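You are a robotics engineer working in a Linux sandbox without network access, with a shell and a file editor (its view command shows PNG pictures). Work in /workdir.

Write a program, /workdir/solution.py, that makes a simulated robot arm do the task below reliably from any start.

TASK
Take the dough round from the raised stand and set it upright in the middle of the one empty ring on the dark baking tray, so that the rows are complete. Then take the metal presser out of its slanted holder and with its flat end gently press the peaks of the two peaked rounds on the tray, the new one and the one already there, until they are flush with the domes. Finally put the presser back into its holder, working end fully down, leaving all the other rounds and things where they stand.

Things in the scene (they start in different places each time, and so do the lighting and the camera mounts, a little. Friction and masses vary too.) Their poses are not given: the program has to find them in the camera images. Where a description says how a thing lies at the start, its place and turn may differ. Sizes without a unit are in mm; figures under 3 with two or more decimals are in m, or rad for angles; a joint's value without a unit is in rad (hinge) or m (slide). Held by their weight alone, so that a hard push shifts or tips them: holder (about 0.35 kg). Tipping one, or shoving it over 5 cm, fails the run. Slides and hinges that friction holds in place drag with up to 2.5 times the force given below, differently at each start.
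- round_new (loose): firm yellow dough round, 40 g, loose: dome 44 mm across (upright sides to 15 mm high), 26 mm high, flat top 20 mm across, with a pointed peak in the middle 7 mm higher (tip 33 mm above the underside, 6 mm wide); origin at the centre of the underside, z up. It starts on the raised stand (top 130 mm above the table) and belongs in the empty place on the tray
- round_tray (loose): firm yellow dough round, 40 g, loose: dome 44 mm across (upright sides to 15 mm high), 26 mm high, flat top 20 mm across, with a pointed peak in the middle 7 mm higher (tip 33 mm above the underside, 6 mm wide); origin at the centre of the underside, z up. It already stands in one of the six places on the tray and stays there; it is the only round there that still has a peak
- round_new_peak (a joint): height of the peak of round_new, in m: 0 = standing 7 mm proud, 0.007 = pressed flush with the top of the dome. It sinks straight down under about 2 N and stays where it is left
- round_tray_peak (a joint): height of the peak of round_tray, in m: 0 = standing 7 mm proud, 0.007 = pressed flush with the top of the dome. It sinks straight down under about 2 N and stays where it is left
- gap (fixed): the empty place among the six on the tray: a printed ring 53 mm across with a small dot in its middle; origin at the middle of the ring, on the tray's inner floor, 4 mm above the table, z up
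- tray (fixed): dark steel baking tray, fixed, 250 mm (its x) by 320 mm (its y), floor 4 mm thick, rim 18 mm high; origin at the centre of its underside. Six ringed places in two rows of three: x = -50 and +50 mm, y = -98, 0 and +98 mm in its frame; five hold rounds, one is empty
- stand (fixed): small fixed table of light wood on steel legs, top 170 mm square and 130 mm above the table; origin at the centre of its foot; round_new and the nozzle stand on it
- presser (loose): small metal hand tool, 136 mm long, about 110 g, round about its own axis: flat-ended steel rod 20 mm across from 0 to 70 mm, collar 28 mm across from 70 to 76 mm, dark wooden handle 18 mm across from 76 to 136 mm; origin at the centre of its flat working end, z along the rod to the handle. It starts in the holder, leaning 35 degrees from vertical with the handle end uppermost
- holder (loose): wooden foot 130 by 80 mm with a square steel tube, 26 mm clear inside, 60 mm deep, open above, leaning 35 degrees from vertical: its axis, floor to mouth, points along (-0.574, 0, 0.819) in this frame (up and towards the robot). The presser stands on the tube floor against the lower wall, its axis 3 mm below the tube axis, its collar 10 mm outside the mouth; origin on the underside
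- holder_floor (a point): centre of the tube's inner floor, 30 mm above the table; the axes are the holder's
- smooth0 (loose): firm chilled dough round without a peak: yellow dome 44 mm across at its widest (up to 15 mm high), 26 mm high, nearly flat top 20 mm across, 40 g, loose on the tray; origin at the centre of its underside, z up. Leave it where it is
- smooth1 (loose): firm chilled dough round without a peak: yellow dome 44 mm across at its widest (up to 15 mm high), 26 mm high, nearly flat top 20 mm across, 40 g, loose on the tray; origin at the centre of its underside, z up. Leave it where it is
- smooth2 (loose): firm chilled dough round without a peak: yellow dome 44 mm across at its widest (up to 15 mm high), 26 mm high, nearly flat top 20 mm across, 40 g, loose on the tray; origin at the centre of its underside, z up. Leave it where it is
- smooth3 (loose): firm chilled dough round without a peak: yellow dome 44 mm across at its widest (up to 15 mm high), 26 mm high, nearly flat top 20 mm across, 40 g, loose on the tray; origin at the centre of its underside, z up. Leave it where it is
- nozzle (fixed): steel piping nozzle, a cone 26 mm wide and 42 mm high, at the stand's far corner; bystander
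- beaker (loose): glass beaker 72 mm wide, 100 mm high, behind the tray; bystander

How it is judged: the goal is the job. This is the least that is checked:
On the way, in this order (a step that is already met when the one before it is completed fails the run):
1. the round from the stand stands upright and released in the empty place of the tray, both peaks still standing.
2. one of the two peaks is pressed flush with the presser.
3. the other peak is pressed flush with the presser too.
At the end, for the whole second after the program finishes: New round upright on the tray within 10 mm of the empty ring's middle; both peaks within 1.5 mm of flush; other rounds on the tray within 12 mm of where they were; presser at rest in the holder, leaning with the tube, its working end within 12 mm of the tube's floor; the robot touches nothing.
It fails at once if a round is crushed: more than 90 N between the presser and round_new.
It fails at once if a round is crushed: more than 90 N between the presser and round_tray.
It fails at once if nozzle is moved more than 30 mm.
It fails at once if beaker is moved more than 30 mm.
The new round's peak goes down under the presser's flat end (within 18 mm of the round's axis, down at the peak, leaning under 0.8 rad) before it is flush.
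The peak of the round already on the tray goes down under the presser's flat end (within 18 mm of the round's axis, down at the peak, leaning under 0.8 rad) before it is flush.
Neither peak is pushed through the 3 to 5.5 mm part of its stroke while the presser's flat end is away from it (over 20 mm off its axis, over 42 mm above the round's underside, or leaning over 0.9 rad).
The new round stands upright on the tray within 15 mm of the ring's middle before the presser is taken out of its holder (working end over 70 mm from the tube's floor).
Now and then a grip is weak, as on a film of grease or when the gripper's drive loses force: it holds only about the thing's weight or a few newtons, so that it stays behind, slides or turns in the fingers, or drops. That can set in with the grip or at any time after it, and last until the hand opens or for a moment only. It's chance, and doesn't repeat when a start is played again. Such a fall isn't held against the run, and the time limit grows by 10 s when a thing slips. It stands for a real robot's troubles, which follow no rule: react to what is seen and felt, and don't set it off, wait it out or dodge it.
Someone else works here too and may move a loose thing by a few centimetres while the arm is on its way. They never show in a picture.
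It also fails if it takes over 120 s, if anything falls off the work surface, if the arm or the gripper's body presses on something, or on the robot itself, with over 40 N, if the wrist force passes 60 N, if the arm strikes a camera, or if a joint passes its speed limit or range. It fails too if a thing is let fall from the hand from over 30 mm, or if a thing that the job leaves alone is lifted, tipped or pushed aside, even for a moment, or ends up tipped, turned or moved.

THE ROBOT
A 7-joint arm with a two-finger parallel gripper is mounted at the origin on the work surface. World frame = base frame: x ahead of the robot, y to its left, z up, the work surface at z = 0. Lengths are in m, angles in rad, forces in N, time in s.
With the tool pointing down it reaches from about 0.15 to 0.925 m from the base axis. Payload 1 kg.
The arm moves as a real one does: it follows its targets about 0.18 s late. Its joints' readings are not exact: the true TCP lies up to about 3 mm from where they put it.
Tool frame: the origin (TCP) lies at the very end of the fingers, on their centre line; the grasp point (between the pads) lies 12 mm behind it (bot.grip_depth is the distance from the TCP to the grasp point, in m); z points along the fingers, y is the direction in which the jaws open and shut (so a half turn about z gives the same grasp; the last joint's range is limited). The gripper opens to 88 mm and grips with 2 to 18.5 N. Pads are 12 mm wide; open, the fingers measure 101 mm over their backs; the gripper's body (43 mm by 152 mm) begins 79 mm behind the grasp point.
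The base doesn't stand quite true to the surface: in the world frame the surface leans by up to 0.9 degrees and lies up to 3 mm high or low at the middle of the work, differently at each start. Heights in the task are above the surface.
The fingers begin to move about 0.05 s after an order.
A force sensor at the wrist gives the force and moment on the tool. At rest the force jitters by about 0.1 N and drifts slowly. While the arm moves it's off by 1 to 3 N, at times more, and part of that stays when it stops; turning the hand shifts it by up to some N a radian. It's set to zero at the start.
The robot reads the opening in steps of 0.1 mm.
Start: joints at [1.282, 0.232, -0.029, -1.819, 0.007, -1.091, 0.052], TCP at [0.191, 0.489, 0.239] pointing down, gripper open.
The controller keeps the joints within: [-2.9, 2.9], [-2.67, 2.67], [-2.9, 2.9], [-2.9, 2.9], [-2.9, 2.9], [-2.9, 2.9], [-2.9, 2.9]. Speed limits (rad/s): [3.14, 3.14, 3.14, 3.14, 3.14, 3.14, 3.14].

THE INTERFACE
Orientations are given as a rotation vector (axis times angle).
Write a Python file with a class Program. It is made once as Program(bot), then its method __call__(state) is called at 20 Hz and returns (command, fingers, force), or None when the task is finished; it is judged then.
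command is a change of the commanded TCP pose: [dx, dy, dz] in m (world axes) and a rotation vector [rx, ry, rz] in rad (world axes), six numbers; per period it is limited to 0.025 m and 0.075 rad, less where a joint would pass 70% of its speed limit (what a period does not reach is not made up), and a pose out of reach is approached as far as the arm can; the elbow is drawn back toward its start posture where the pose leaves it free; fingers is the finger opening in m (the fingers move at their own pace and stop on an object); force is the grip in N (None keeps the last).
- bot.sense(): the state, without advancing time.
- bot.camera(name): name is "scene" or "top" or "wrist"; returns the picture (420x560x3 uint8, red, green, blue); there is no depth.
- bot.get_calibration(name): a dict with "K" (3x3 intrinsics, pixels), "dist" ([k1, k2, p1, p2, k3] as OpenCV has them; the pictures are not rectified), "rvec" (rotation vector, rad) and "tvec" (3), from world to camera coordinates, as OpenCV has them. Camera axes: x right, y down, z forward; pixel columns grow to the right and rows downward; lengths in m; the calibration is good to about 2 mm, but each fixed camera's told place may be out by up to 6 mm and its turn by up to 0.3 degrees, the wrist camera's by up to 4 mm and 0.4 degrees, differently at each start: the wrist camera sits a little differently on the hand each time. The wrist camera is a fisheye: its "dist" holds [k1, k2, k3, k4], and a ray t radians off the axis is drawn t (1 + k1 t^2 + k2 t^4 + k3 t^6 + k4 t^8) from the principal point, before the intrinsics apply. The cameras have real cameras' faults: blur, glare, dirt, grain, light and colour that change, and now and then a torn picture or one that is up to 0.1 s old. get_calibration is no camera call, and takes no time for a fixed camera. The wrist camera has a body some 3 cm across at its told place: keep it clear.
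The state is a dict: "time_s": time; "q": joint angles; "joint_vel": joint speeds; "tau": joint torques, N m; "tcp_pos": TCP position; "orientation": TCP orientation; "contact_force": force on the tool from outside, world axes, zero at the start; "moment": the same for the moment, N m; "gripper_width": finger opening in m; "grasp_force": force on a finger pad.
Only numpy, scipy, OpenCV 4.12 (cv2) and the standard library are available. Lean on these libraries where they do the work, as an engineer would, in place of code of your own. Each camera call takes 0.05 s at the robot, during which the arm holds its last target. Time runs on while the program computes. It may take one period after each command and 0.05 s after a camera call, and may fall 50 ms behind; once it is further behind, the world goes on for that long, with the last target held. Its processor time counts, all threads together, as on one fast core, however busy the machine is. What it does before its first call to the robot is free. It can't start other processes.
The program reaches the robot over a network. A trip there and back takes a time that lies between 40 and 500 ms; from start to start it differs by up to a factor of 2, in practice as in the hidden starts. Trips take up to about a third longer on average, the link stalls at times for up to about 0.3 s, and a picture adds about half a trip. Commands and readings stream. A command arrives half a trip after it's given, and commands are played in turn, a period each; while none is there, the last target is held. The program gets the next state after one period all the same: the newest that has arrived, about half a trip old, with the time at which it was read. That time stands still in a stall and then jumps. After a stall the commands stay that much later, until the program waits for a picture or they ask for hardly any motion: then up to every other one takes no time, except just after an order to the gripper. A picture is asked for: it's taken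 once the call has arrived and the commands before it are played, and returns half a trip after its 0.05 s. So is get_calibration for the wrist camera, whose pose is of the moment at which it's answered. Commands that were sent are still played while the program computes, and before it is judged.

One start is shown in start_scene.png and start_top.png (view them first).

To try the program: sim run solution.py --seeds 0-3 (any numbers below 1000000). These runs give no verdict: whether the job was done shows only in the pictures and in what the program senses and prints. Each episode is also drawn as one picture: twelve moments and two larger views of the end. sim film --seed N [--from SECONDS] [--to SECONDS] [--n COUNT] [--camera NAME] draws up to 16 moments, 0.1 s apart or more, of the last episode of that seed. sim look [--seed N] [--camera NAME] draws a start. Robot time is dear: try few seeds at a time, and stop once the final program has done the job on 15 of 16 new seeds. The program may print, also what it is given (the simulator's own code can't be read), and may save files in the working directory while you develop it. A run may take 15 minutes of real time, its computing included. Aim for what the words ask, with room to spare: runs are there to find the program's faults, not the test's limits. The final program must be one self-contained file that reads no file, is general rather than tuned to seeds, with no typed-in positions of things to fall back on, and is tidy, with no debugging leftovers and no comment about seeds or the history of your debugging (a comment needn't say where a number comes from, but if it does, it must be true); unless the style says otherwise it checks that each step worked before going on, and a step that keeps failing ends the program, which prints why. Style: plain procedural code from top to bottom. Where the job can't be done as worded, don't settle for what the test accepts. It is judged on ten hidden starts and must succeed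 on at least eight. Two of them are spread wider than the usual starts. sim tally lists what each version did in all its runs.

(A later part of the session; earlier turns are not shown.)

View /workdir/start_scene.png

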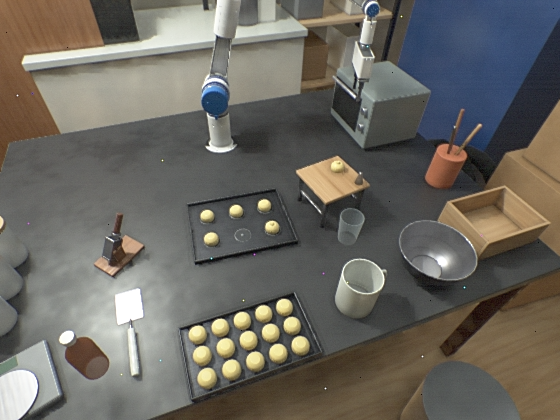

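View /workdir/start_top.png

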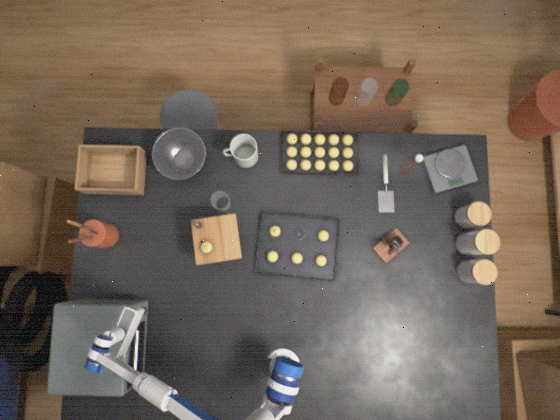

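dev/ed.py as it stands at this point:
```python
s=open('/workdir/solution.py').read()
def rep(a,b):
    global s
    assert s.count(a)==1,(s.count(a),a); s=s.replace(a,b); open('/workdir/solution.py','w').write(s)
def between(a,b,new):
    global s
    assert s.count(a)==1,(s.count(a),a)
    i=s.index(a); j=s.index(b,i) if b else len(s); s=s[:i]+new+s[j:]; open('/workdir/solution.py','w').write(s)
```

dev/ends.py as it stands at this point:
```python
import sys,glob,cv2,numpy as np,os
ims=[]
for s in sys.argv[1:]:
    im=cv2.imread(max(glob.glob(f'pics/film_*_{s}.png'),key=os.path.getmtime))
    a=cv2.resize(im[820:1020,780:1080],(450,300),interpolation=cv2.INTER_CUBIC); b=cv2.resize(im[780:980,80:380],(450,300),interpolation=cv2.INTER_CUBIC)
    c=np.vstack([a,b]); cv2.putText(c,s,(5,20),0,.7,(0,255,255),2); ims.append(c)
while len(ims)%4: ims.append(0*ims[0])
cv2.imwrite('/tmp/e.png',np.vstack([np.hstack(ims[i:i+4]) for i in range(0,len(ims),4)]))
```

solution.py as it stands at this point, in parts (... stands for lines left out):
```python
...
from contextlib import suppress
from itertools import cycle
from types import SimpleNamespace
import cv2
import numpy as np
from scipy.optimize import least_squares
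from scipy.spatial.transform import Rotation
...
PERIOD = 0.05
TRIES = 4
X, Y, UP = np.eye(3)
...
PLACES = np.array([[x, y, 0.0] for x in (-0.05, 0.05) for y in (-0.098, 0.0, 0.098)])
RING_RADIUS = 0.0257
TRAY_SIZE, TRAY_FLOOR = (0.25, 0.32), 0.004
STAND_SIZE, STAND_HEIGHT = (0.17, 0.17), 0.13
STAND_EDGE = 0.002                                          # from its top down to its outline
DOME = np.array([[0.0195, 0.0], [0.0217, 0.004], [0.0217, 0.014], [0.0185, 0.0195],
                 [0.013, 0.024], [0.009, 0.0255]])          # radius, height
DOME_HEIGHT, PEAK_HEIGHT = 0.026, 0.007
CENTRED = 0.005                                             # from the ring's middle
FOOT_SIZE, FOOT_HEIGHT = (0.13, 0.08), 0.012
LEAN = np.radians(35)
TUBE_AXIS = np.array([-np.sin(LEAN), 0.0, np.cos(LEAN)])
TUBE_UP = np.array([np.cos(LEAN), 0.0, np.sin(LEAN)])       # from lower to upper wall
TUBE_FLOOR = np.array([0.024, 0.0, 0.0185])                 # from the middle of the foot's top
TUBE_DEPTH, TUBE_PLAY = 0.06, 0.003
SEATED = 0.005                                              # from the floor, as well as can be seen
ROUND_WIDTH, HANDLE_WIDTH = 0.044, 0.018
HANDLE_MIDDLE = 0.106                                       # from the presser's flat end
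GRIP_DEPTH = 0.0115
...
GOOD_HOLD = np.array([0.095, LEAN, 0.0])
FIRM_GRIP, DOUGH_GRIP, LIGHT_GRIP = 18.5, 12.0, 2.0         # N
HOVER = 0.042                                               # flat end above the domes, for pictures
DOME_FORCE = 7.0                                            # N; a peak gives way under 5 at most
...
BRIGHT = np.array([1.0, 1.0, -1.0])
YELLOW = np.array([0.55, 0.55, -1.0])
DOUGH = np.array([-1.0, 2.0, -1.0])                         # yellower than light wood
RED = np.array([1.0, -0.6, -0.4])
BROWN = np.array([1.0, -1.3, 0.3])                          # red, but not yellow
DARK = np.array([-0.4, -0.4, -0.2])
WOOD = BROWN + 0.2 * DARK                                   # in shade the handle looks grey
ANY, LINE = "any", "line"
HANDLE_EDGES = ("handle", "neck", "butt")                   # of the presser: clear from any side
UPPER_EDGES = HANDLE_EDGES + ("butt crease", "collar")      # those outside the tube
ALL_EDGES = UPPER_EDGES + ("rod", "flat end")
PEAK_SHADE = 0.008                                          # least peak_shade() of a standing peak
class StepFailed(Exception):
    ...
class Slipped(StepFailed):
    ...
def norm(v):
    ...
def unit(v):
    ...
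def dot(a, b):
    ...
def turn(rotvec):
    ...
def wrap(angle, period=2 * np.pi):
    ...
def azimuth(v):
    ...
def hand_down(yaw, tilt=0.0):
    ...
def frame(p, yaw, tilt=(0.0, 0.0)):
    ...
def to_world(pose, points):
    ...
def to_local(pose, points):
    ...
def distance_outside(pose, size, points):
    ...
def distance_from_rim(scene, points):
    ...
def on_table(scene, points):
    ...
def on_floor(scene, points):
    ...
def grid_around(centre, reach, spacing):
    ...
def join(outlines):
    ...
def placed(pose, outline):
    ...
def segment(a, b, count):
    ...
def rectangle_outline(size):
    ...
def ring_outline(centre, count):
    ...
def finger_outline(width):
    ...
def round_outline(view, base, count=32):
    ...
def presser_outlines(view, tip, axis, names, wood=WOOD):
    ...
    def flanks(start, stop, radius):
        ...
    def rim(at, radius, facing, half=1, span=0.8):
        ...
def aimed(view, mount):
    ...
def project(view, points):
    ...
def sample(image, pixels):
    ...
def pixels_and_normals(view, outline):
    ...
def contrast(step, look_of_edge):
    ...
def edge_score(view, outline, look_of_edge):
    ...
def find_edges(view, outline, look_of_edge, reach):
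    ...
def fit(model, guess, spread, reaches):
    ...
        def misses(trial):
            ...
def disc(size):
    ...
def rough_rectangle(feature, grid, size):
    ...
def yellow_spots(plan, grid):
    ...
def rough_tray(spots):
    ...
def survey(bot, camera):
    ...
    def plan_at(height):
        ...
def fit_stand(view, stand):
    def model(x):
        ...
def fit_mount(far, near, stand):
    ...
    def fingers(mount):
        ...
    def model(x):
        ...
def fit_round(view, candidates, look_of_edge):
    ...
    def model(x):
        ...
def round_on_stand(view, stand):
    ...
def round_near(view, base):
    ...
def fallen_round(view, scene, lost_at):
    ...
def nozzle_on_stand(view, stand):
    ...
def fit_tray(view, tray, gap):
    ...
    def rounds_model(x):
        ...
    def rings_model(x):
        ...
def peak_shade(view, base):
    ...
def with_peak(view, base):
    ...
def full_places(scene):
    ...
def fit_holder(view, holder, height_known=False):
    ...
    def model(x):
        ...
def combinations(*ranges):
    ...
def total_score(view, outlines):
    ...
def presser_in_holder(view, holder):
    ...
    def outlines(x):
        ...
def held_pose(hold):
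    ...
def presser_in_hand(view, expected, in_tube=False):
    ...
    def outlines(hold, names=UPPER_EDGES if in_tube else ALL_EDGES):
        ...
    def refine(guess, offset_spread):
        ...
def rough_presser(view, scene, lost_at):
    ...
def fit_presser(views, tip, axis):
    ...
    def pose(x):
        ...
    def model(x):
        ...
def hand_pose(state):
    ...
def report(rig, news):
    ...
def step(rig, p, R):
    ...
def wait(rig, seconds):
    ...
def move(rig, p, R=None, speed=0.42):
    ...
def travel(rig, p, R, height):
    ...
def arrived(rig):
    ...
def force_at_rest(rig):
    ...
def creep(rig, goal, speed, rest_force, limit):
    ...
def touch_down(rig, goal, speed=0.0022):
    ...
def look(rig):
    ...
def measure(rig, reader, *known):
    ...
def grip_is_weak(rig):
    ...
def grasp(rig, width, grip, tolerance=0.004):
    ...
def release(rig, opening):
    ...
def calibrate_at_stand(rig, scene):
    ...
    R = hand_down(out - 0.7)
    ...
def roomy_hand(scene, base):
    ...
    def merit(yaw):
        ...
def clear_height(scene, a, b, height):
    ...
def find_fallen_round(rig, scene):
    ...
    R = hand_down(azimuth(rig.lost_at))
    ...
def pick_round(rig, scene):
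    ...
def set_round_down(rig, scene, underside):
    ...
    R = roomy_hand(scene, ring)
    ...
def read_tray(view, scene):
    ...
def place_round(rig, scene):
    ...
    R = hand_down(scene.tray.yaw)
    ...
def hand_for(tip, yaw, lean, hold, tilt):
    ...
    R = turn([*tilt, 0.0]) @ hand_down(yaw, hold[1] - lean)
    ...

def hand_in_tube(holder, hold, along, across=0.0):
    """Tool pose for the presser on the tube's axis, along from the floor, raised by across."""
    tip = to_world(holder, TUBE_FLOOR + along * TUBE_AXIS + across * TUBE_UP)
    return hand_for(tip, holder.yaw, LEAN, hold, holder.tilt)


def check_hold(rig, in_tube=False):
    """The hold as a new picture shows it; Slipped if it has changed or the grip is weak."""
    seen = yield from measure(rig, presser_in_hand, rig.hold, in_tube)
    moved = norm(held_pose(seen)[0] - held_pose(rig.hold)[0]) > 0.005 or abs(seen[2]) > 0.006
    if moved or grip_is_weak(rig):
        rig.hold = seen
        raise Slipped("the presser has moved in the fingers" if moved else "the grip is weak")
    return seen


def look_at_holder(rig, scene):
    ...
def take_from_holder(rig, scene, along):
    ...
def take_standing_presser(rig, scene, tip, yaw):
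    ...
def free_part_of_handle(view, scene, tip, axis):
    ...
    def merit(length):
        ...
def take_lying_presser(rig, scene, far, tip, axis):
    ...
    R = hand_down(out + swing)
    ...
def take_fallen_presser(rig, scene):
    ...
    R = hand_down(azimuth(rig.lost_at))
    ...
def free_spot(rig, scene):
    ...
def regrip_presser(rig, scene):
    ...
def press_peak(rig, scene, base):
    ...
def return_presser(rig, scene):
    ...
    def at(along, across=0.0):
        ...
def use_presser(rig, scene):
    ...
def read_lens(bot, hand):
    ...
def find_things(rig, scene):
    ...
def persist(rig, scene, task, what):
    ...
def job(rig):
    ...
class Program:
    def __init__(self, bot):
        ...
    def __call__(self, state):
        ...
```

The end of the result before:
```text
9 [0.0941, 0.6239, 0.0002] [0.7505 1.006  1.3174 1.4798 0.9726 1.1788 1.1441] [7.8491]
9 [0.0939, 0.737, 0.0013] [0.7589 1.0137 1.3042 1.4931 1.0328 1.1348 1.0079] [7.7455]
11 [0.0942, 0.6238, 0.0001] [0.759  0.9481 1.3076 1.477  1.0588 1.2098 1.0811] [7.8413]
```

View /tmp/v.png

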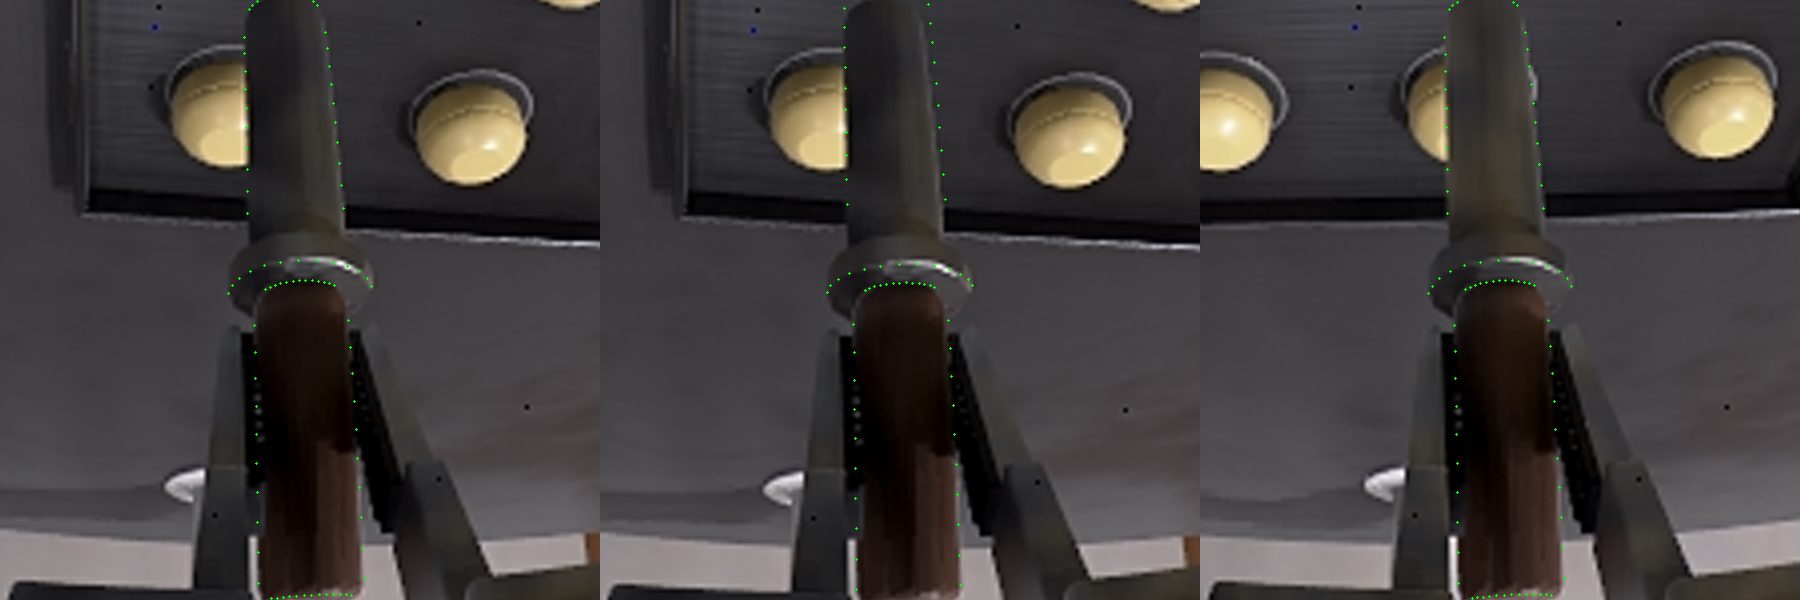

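```bash
cd /workdir && python3 - <<'E'
import cv2,numpy as np
im=cv2.imread('pics/part_1_315.png'); print(im.shape)
t=[]
for i in range(16):
    r,c=divmod(i,4); f=im[r*225:(r+1)*225,c*300:(c+1)*300][85:155,135:175]
    f=np.clip((f/255.)**0.6*255,0,255).astype(np.uint8)
    t.append(cv2.resize(f,None,fx=5.5,fy=5.5,interpolation=cv2.INTER_CUBIC))
cv2.imwrite('/tmp/v.png',np.vstack([np.hstack(t[:8]),np.hstack(t[8:])]))
E
sim tally | tail -30
```

View /tmp/v.png

```text
(900, 1200, 3)
versions 1-3: 6 runs
version 4, dev/rec.py: 3 runs, on seeds 1-3; peak wrist force 12 N, highest fall 0 mm, largest shift of a thing to be left alone 0 mm
version 5, dev/rec.py: 1 runs, on seeds 4; peak wrist force 14 N, highest fall 142 mm, largest shift of a thing to be left alone 17 mm
version 6, dev/rec.py: 1 runs, on seeds 5; peak wrist force 38 N, highest fall 22 mm, largest shift of a thing to be left alone 71 mm
version 7, dev/rec.py: 1 runs, on seeds 6; peak wrist force 10 N, highest fall 0 mm, largest shift of a thing to be left alone 0 mm
version 8, dev/rec.py: 1 runs, on seeds 7; peak wrist force 9 N, highest fall 120 mm, largest shift of a thing to be left alone 0 mm
version 9, dev/rec.py: 1 runs, on seeds 6; peak wrist force 8 N, highest fall 36 mm, largest shift of a thing to be left alone 0 mm
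version 10, solution.py: 8 runs, on seeds 200-207; peak wrist force 11 N, highest fall 0 mm, largest shift of a thing to be left alone 0 mm
version 11, dev/rec.py: 1 runs, on seeds 206; peak wrist force 8 N, highest fall 0 mm, largest shift of a thing to be left alone 0 mm
version 12, solution.py: 8 runs, on seeds 300-307; peak wrist force 11 N, highest fall 0 mm, largest shift of a thing to be left alone 0 mm
version 13, dev/rec.py: 1 runs, on seeds 306; peak wrist force 8 N, highest fall 0 mm, largest shift of a thing to be left alone 0 mm
version 14, solution.py as it stands: 8 runs, on seeds 308-315; peak wrist force 12 N, highest fall 0 mm, largest shift of a thing to be left alone 0 mm
version 15, dev/rec.py: 1 runs, on seeds 315; peak wrist force 8 N, highest fall 0 mm, largest shift of a thing to be left alone 0 mm
```

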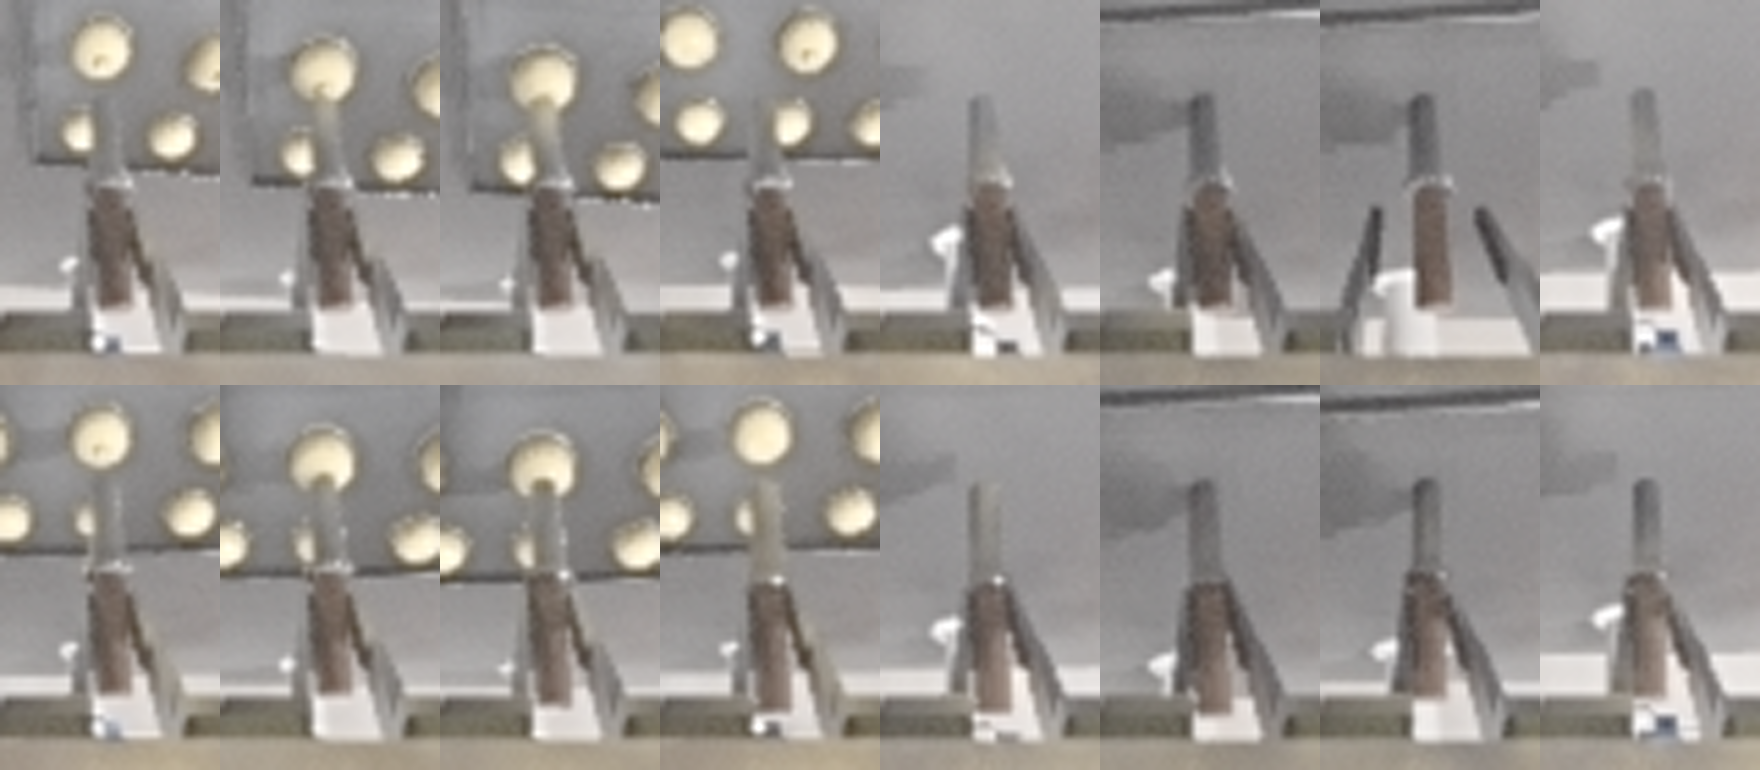

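```bash
cd /workdir && python3 - <<'E'
import sys; sys.path.insert(0,'dev')
from ed import *
rep('''def check_hold(rig, in_tube=False):
    """The hold as a new picture shows it; Slipped if it has changed or the grip is weak."""
    seen = yield from measure(rig, presser_in_hand, rig.hold, in_tube)
    moved = norm(held_pose(seen)[0] - held_pose(rig.hold)[0]) > 0.005 or abs(seen[2]) > 0.006
''','''def differs(seen, hold):
    return norm(held_pose(seen)[0] - held_pose(hold)[0]) > 0.005 or abs(seen[2]) > 0.006


def check_hold(rig, in_tube=False):
    """The hold as a new picture shows it; Slipped if it has changed or the grip is weak.

    The steel rod can blend into what lies behind it, so a change has to show from two places.
    """
    seen = yield from measure(rig, presser_in_hand, rig.hold, in_tube)
    if differs(seen, rig.hold) and not in_tube:
        yield from move(rig, rig.p + 0.02 * UP)
        seen = yield from measure(rig, presser_in_hand, rig.hold)
    moved = differs(seen, rig.hold)
''')
E
cat > dev/t_check.py <<'E'
import sys; sys.path.insert(0,'.')
import solution as S, numpy as np
bad=S.GOOD_HOLD+[0,0.1,0]
for seq in ([S.GOOD_HOLD],[bad,S.GOOD_HOLD],[bad,bad]):
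    it=iter(seq)
    def m(*a):
        yield from ()
        return next(it)
    S.measure=m
    rig=S.SimpleNamespace(p=np.zeros(3),R=np.eye(3),hold=S.GOOD_HOLD,grip=18,opening=0,held=0.012,state=dict(grasp_force=18,gripper_width=0.018))
    try: list(S.check_hold(rig)); print('ok',rig.p)
    except S.Slipped as e: print(e,rig.p)
E
python3 dev/t_check.py; awk 'length>100' solution.py; python3 -m pyflakes solution.py 2>&1 | head -3
sim run solution.py --seeds 400-403 2>&1 | grep -v drawn; python3 dev/ends.py 400 401 402 403
```

View /tmp/e.png

```text
ok [0. 0. 0.]
ok [0.   0.   0.02]
the presser has moved in the fingers [0.   0.   0.02]
seed 400: ran (74.24 s, 1.12 s of it while the program computed)
  peaks (forces smoothed over 0.04 s; joint_speed as a share of its limit): {'wrist_N': 8.49, 'joint_speed': 0.34}
  printed:
     24.3 s: the round stands upright, 1.9 mm from the ring's middle
     46.3 s: pressed down to the dome; the peak's shade went from 0.035 to 0.000
     57.7 s: pressed down to the dome; the peak's shade went from 0.032 to 0.001
     72.7 s: the presser is back, seen 0.4 mm from the tube's floor
     72.7 s: done
seed 401: ran (76.45 s, 0.98 s of it while the program computed)
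  peaks (forces smoothed over 0.04 s; joint_speed as a share of its limit): {'wrist_N': 8.01, 'joint_speed': 0.35}
  printed:
     29.5 s: the round stands upright, 2.1 mm from the ring's middle
     50.5 s: pressed down to the dome; the peak's shade went from 0.072 to 0.003
     61.6 s: pressed down to the dome; the peak's shade went from 0.072 to 0.003
     75.0 s: the presser is back, seen 1.0 mm from the tube's floor
     75.0 s: done
seed 402: ran (73.59 s, 0.86 s of it while the program computed)
  peaks (forces smoothed over 0.04 s; joint_speed as a share of its limit): {'wrist_N': 8.42, 'joint_speed': 0.35}
  printed:
     23.8 s: the round stands upright, 2.1 mm from the ring's middle
     48.1 s: pressed down to the dome; the peak's shade went from 0.109 to 0.001
     58.3 s: pressed down to the dome; the peak's shade went from 0.108 to 0.004
     72.1 s: the presser is back, seen 1.7 mm from the tube's floor
     72.1 s: done
seed 403: ran (70.18 s, 0.47 s of it while the program computed)
  peaks (forces smoothed over 0.04 s; joint_speed as a share of its limit): {'wrist_N': 7.82, 'joint_speed': 0.36}
  printed:
     26.2 s: the round stands upright, 2.2 mm from the ring's middle
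     45.4 s: pressed down to the dome; the peak's shade went from 0.043 to 0.001
     55.5 s: pressed down to the dome; the peak's shade went from 0.053 to 0.002
     68.7 s: the presser is back, seen 3.3 mm from the tube's floor
     68.7 s: done
4 run
```

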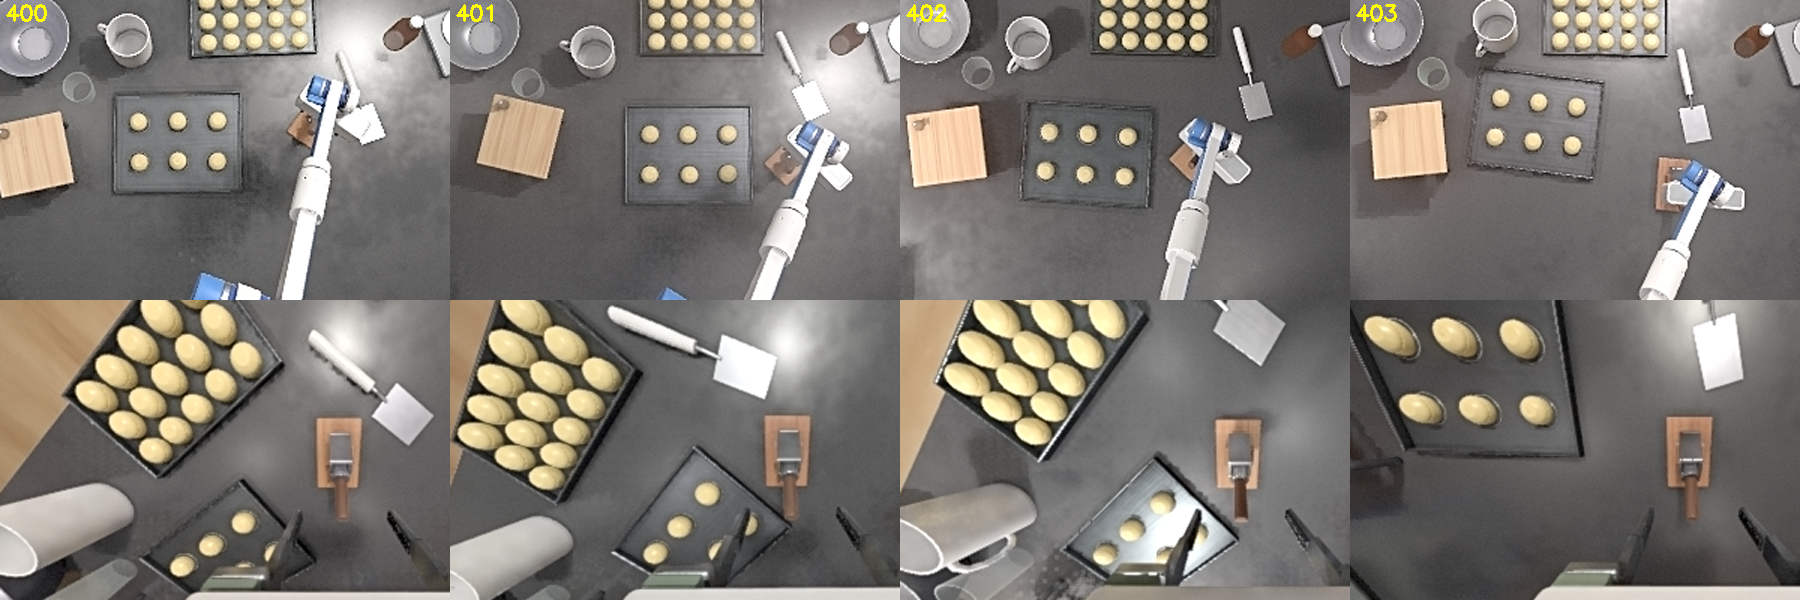

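```bash
cd /workdir && sim run solution.py --seeds 404-407 2>&1 | grep -v drawn; python3 dev/ends.py 404 405 406 407
```

View /tmp/e.png

```text
seed 404: ran (71.24 s, 1.27 s of it while the program computed)
  peaks (forces smoothed over 0.04 s; joint_speed as a share of its limit): {'wrist_N': 8.45, 'joint_speed': 0.36}
  printed:
     22.6 s: the round stands upright, 0.8 mm from the ring's middle
     43.8 s: pressed down to the dome; the peak's shade went from 0.054 to 0.000
     53.5 s: pressed down to the dome; the peak's shade went from 0.055 to 0.001
     69.8 s: the presser is back, seen 3.1 mm from the tube's floor
     69.8 s: done
seed 405: ran (70.97 s, 0.82 s of it while the program computed)
  peaks (forces smoothed over 0.04 s; joint_speed as a share of its limit): {'wrist_N': 7.78, 'joint_speed': 0.41}
  printed:
     23.8 s: the round stands upright, 1.2 mm from the ring's middle
     45.3 s: pressed down to the dome; the peak's shade went from 0.097 to 0.000
     55.0 s: pressed down to the dome; the peak's shade went from 0.099 to 0.004
     69.5 s: the presser is back, seen 2.6 mm from the tube's floor
     69.5 s: done
seed 406: ran (72.93 s, 0.59 s of it while the program computed)
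  peaks (forces smoothed over 0.04 s; joint_speed as a share of its limit): {'wrist_N': 9.78, 'joint_speed': 0.36}
  printed:
     25.1 s: the round stands upright, 0.8 mm from the ring's middle
     46.3 s: pressed down to the dome; the peak's shade went from 0.056 to 0.001
     56.4 s: pressed down to the dome; the peak's shade went from 0.046 to 0.002
     71.4 s: the presser is back, seen 1.8 mm from the tube's floor
     71.4 s: done
seed 407: ran (73.14 s, 1.13 s of it while the program computed)
  peaks (forces smoothed over 0.04 s; joint_speed as a share of its limit): {'wrist_N': 7.41, 'joint_speed': 0.36}
  printed:
     23.1 s: the round stands upright, 1.5 mm from the ring's middle
     46.2 s: pressed down to the dome; the peak's shade went from 0.029 to 0.001
     56.8 s: pressed down to the dome; the peak's shade went from 0.032 to 0.001
     71.7 s: the presser is back, seen 2.9 mm from the tube's floor
     71.7 s: done
4 run
```

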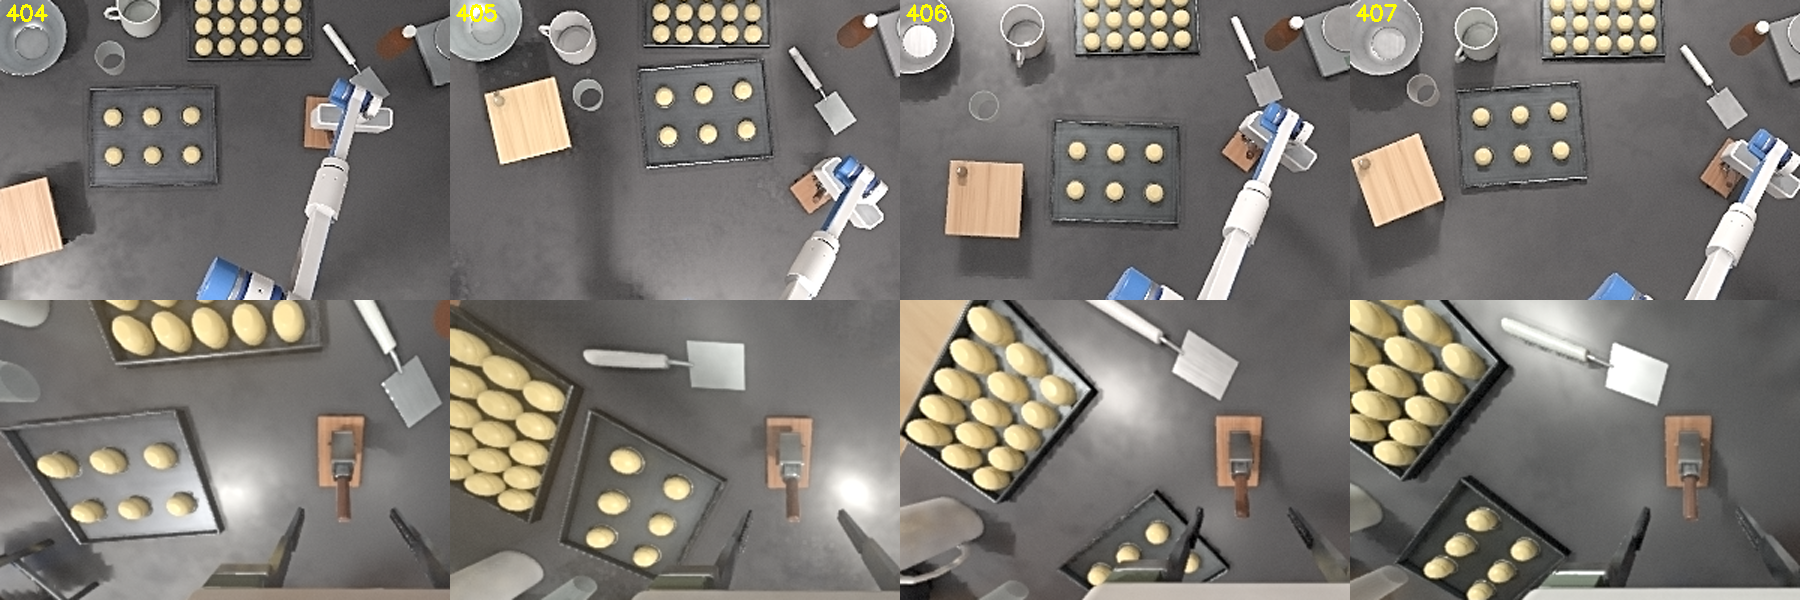

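```bash
cd /workdir && sim run solution.py --seeds 408-411 2>&1 | grep -v drawn; python3 dev/ends.py 408 409 410 411
```

View /tmp/e.png

```text
seed 408: ran (69.12 s, 1.12 s of it while the program computed)
  peaks (forces smoothed over 0.04 s; joint_speed as a share of its limit): {'wrist_N': 8.09, 'joint_speed': 0.4}
  printed:
     24.9 s: the round stands upright, 1.0 mm from the ring's middle
     43.6 s: pressed down to the dome; the peak's shade went from 0.053 to 0.001
     53.0 s: pressed down to the dome; the peak's shade went from 0.040 to 0.001
     67.6 s: the presser is back, seen 1.4 mm from the tube's floor
     67.6 s: done
seed 409: ran (71.64 s, 1.07 s of it while the program computed)
  peaks (forces smoothed over 0.04 s; joint_speed as a share of its limit): {'wrist_N': 7.9, 'joint_speed': 0.4}
  printed:
     24.1 s: the round stands upright, 2.2 mm from the ring's middle
     45.0 s: pressed down to the dome; the peak's shade went from 0.081 to 0.001
     55.8 s: pressed down to the dome; the peak's shade went from 0.076 to 0.003
     70.2 s: the presser is back, seen 1.9 mm from the tube's floor
     70.2 s: done
seed 410: ran (72.5 s, 0.72 s of it while the program computed)
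  peaks (forces smoothed over 0.04 s; joint_speed as a share of its limit): {'wrist_N': 10.63, 'joint_speed': 0.36}
  printed:
     24.4 s: the round stands upright, 0.7 mm from the ring's middle
     46.0 s: pressed down to the dome; the peak's shade went from 0.104 to 0.000
     55.7 s: pressed down to the dome; the peak's shade went from 0.100 to 0.002
     70.9 s: the presser is back, seen 1.0 mm from the tube's floor
     70.9 s: done
seed 411: ran (76.73 s, 1.02 s of it while the program computed)
  peaks (forces smoothed over 0.04 s; joint_speed as a share of its limit): {'wrist_N': 8.97, 'joint_speed': 0.35}
  printed:
     24.5 s: the round stands upright, 0.9 mm from the ring's middle
     49.1 s: pressed down to the dome; the peak's shade went from 0.103 to 0.000
     59.1 s: pressed down to the dome; the peak's shade went from 0.091 to 0.001
     75.3 s: the presser is back, seen 0.6 mm from the tube's floor
     75.3 s: done
4 run
```

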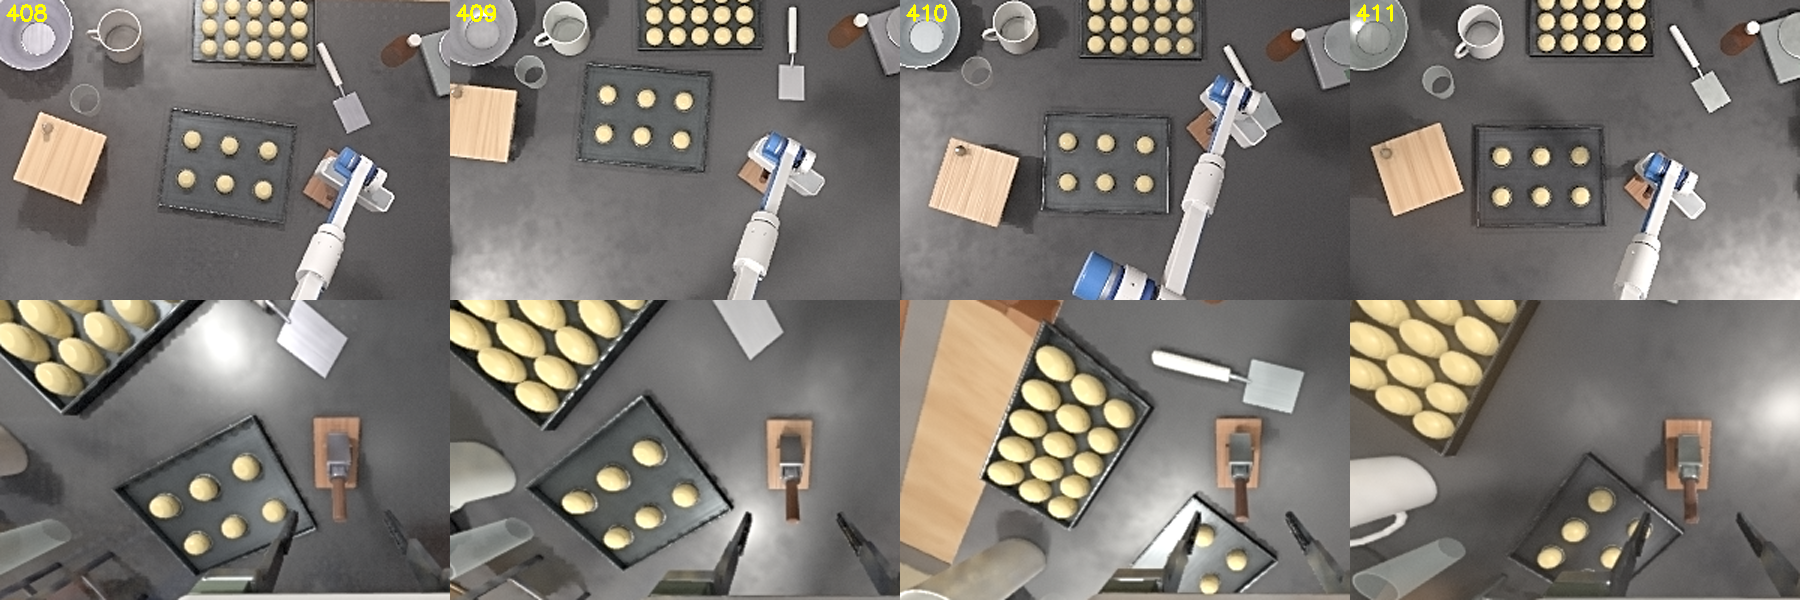

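```bash
cd /workdir && sim run solution.py --seeds 412-415 2>&1 | grep -v drawn; python3 dev/ends.py 412 413 414 415; sim tally | tail -3; grep -n "print(\|open(\|seed\|^import\|^from" solution.py
```

View /tmp/e.png

```text
seed 412: ran (75.87 s, 1.14 s of it while the program computed)
  peaks (forces smoothed over 0.04 s; joint_speed as a share of its limit): {'wrist_N': 8.43, 'joint_speed': 0.36}
  printed:
     24.5 s: the round stands upright, 0.5 mm from the ring's middle
     47.4 s: pressed down to the dome; the peak's shade went from 0.075 to 0.000
     59.3 s: pressed down to the dome; the peak's shade went from 0.080 to 0.000
     74.3 s: the presser is back, seen 0.5 mm from the tube's floor
     74.3 s: done
seed 413: ran (72.83 s, 0.68 s of it while the program computed)
  peaks (forces smoothed over 0.04 s; joint_speed as a share of its limit): {'wrist_N': 8.73, 'joint_speed': 0.37}
  printed:
     26.5 s: the round stands upright, 1.5 mm from the ring's middle
     47.0 s: pressed down to the dome; the peak's shade went from 0.061 to 0.000
     57.7 s: pressed down to the dome; the peak's shade went from 0.098 to 0.000
     71.3 s: the presser is back, seen 2.4 mm from the tube's floor
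     71.3 s: done
seed 414: ran (89.65 s, 1.74 s of it while the program computed)
  peaks (forces smoothed over 0.04 s; joint_speed as a share of its limit): {'wrist_N': 10.33, 'joint_speed': 0.42}
  printed:
     28.4 s: the round stands upright, 1.1 mm from the ring's middle
     41.7 s: using the presser: the presser has moved in the fingers
     62.8 s: pressed down to the dome; the peak's shade went from 0.089 to 0.003
     72.9 s: pressed down to the dome; the peak's shade went from 0.080 to 0.004
     88.2 s: the presser is back, seen 1.5 mm from the tube's floor
     88.2 s: done
seed 415: ran (78.98 s, 1.23 s of it while the program computed)
  peaks (forces smoothed over 0.04 s; joint_speed as a share of its limit): {'wrist_N': 9.82, 'joint_speed': 0.36}
  printed:
     27.6 s: the round stands upright, 0.3 mm from the ring's middle
     51.6 s: pressed down to the dome; the peak's shade went from 0.126 to 0.000
     62.2 s: pressed down to the dome; the peak's shade went from 0.094 to 0.003
     77.4 s: the presser is back, seen 1.6 mm from the tube's floor
     77.4 s: done
4 run
version 14, solution.py: 8 runs, on seeds 308-315; peak wrist force 12 N, highest fall 0 mm, largest shift of a thing to be left alone 0 mm
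version 15, dev/rec.py: 1 runs, on seeds 315; peak wrist force 8 N, highest fall 0 mm, largest shift of a thing to be left alone 0 mm
version 16, solution.py as it stands: 16 runs, on seeds 400-415; peak wrist force 11 N, highest fall 0 mm, largest shift of a thing to be left alone 0 mm
8:from contextlib import suppress
9:from itertools import cycle
10:from types import SimpleNamespace
12:import cv2
13:import numpy as np
14:from scipy.optimize import least_squares
15:from scipy.spatial.transform import Rotation
647:    print(f"{rig.state['time_s']:5.1f} s: {news}")
```

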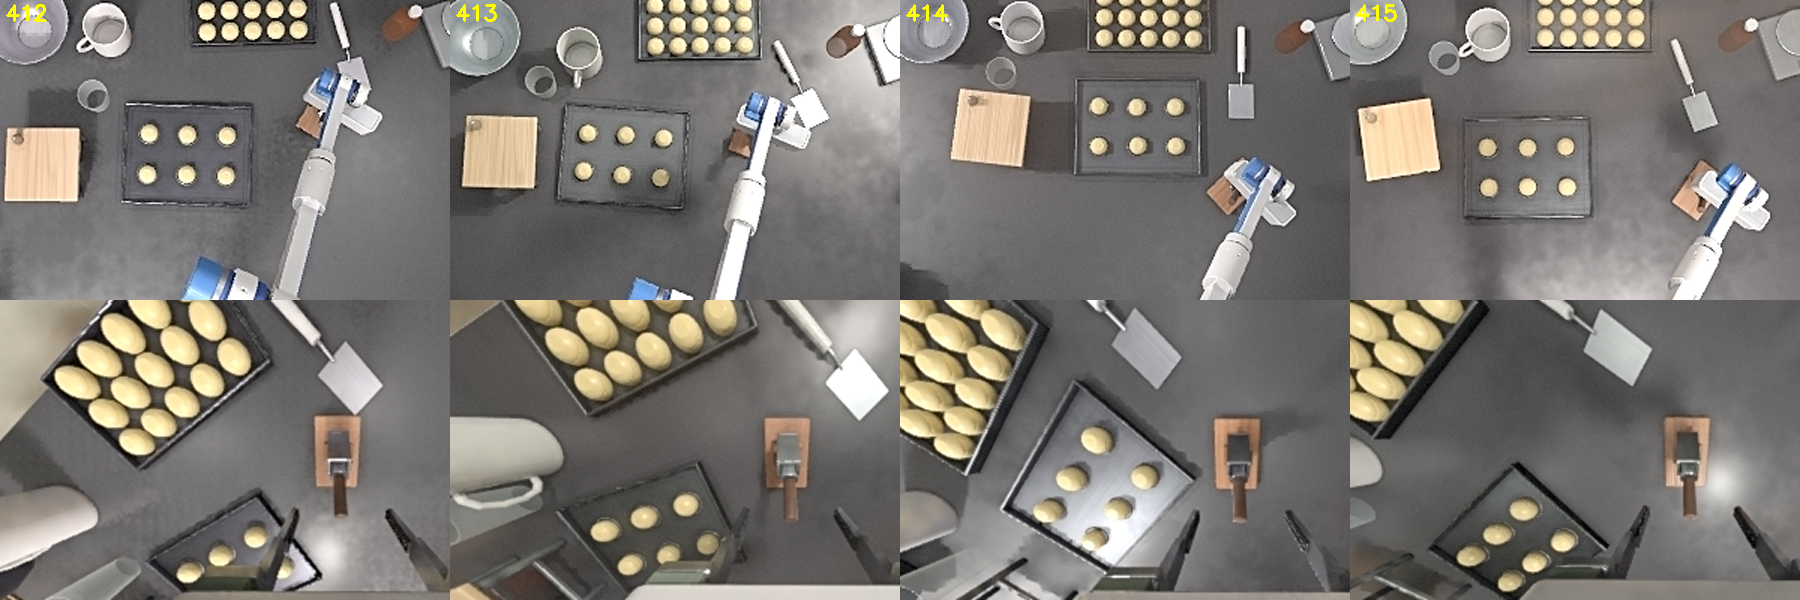

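```bash
cd /workdir && f=$(sim film --seed 414 --from 33 --to 55.5 --n 16 --camera wrist | tail -1 | awk '{print $2}'); python3 - $f <<'E'
import cv2,numpy as np,sys
im=cv2.imread(sys.argv[1]); t=[]
for i in range(16):
    r,c=divmod(i,4); f=im[r*225:(r+1)*225,c*300:(c+1)*300][85:160,130:175]
    f=np.clip((f/255.)**0.6*255,0,255).astype(np.uint8)
    g=cv2.resize(f,None,fx=5,fy=5,interpolation=cv2.INTER_CUBIC); cv2.putText(g,f"{33+1.5*i}",(3,15),0,0.5,(0,0,255)); t.append(g)
cv2.imwrite('/tmp/v.png',np.vstack([np.hstack(t[:8]),np.hstack(t[8:])]))
E
```

View /tmp/v.png

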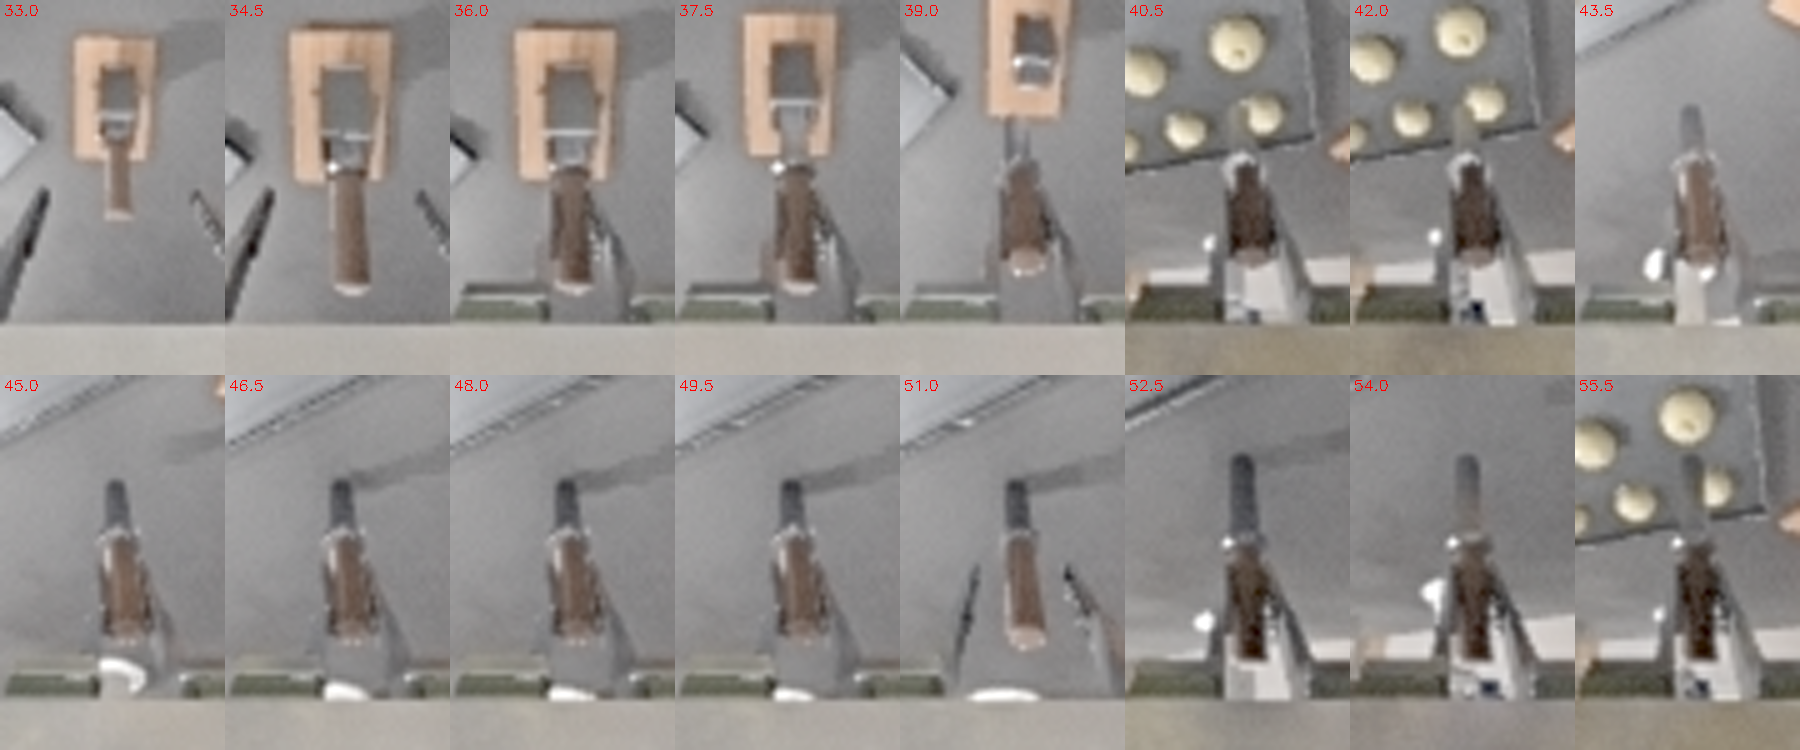

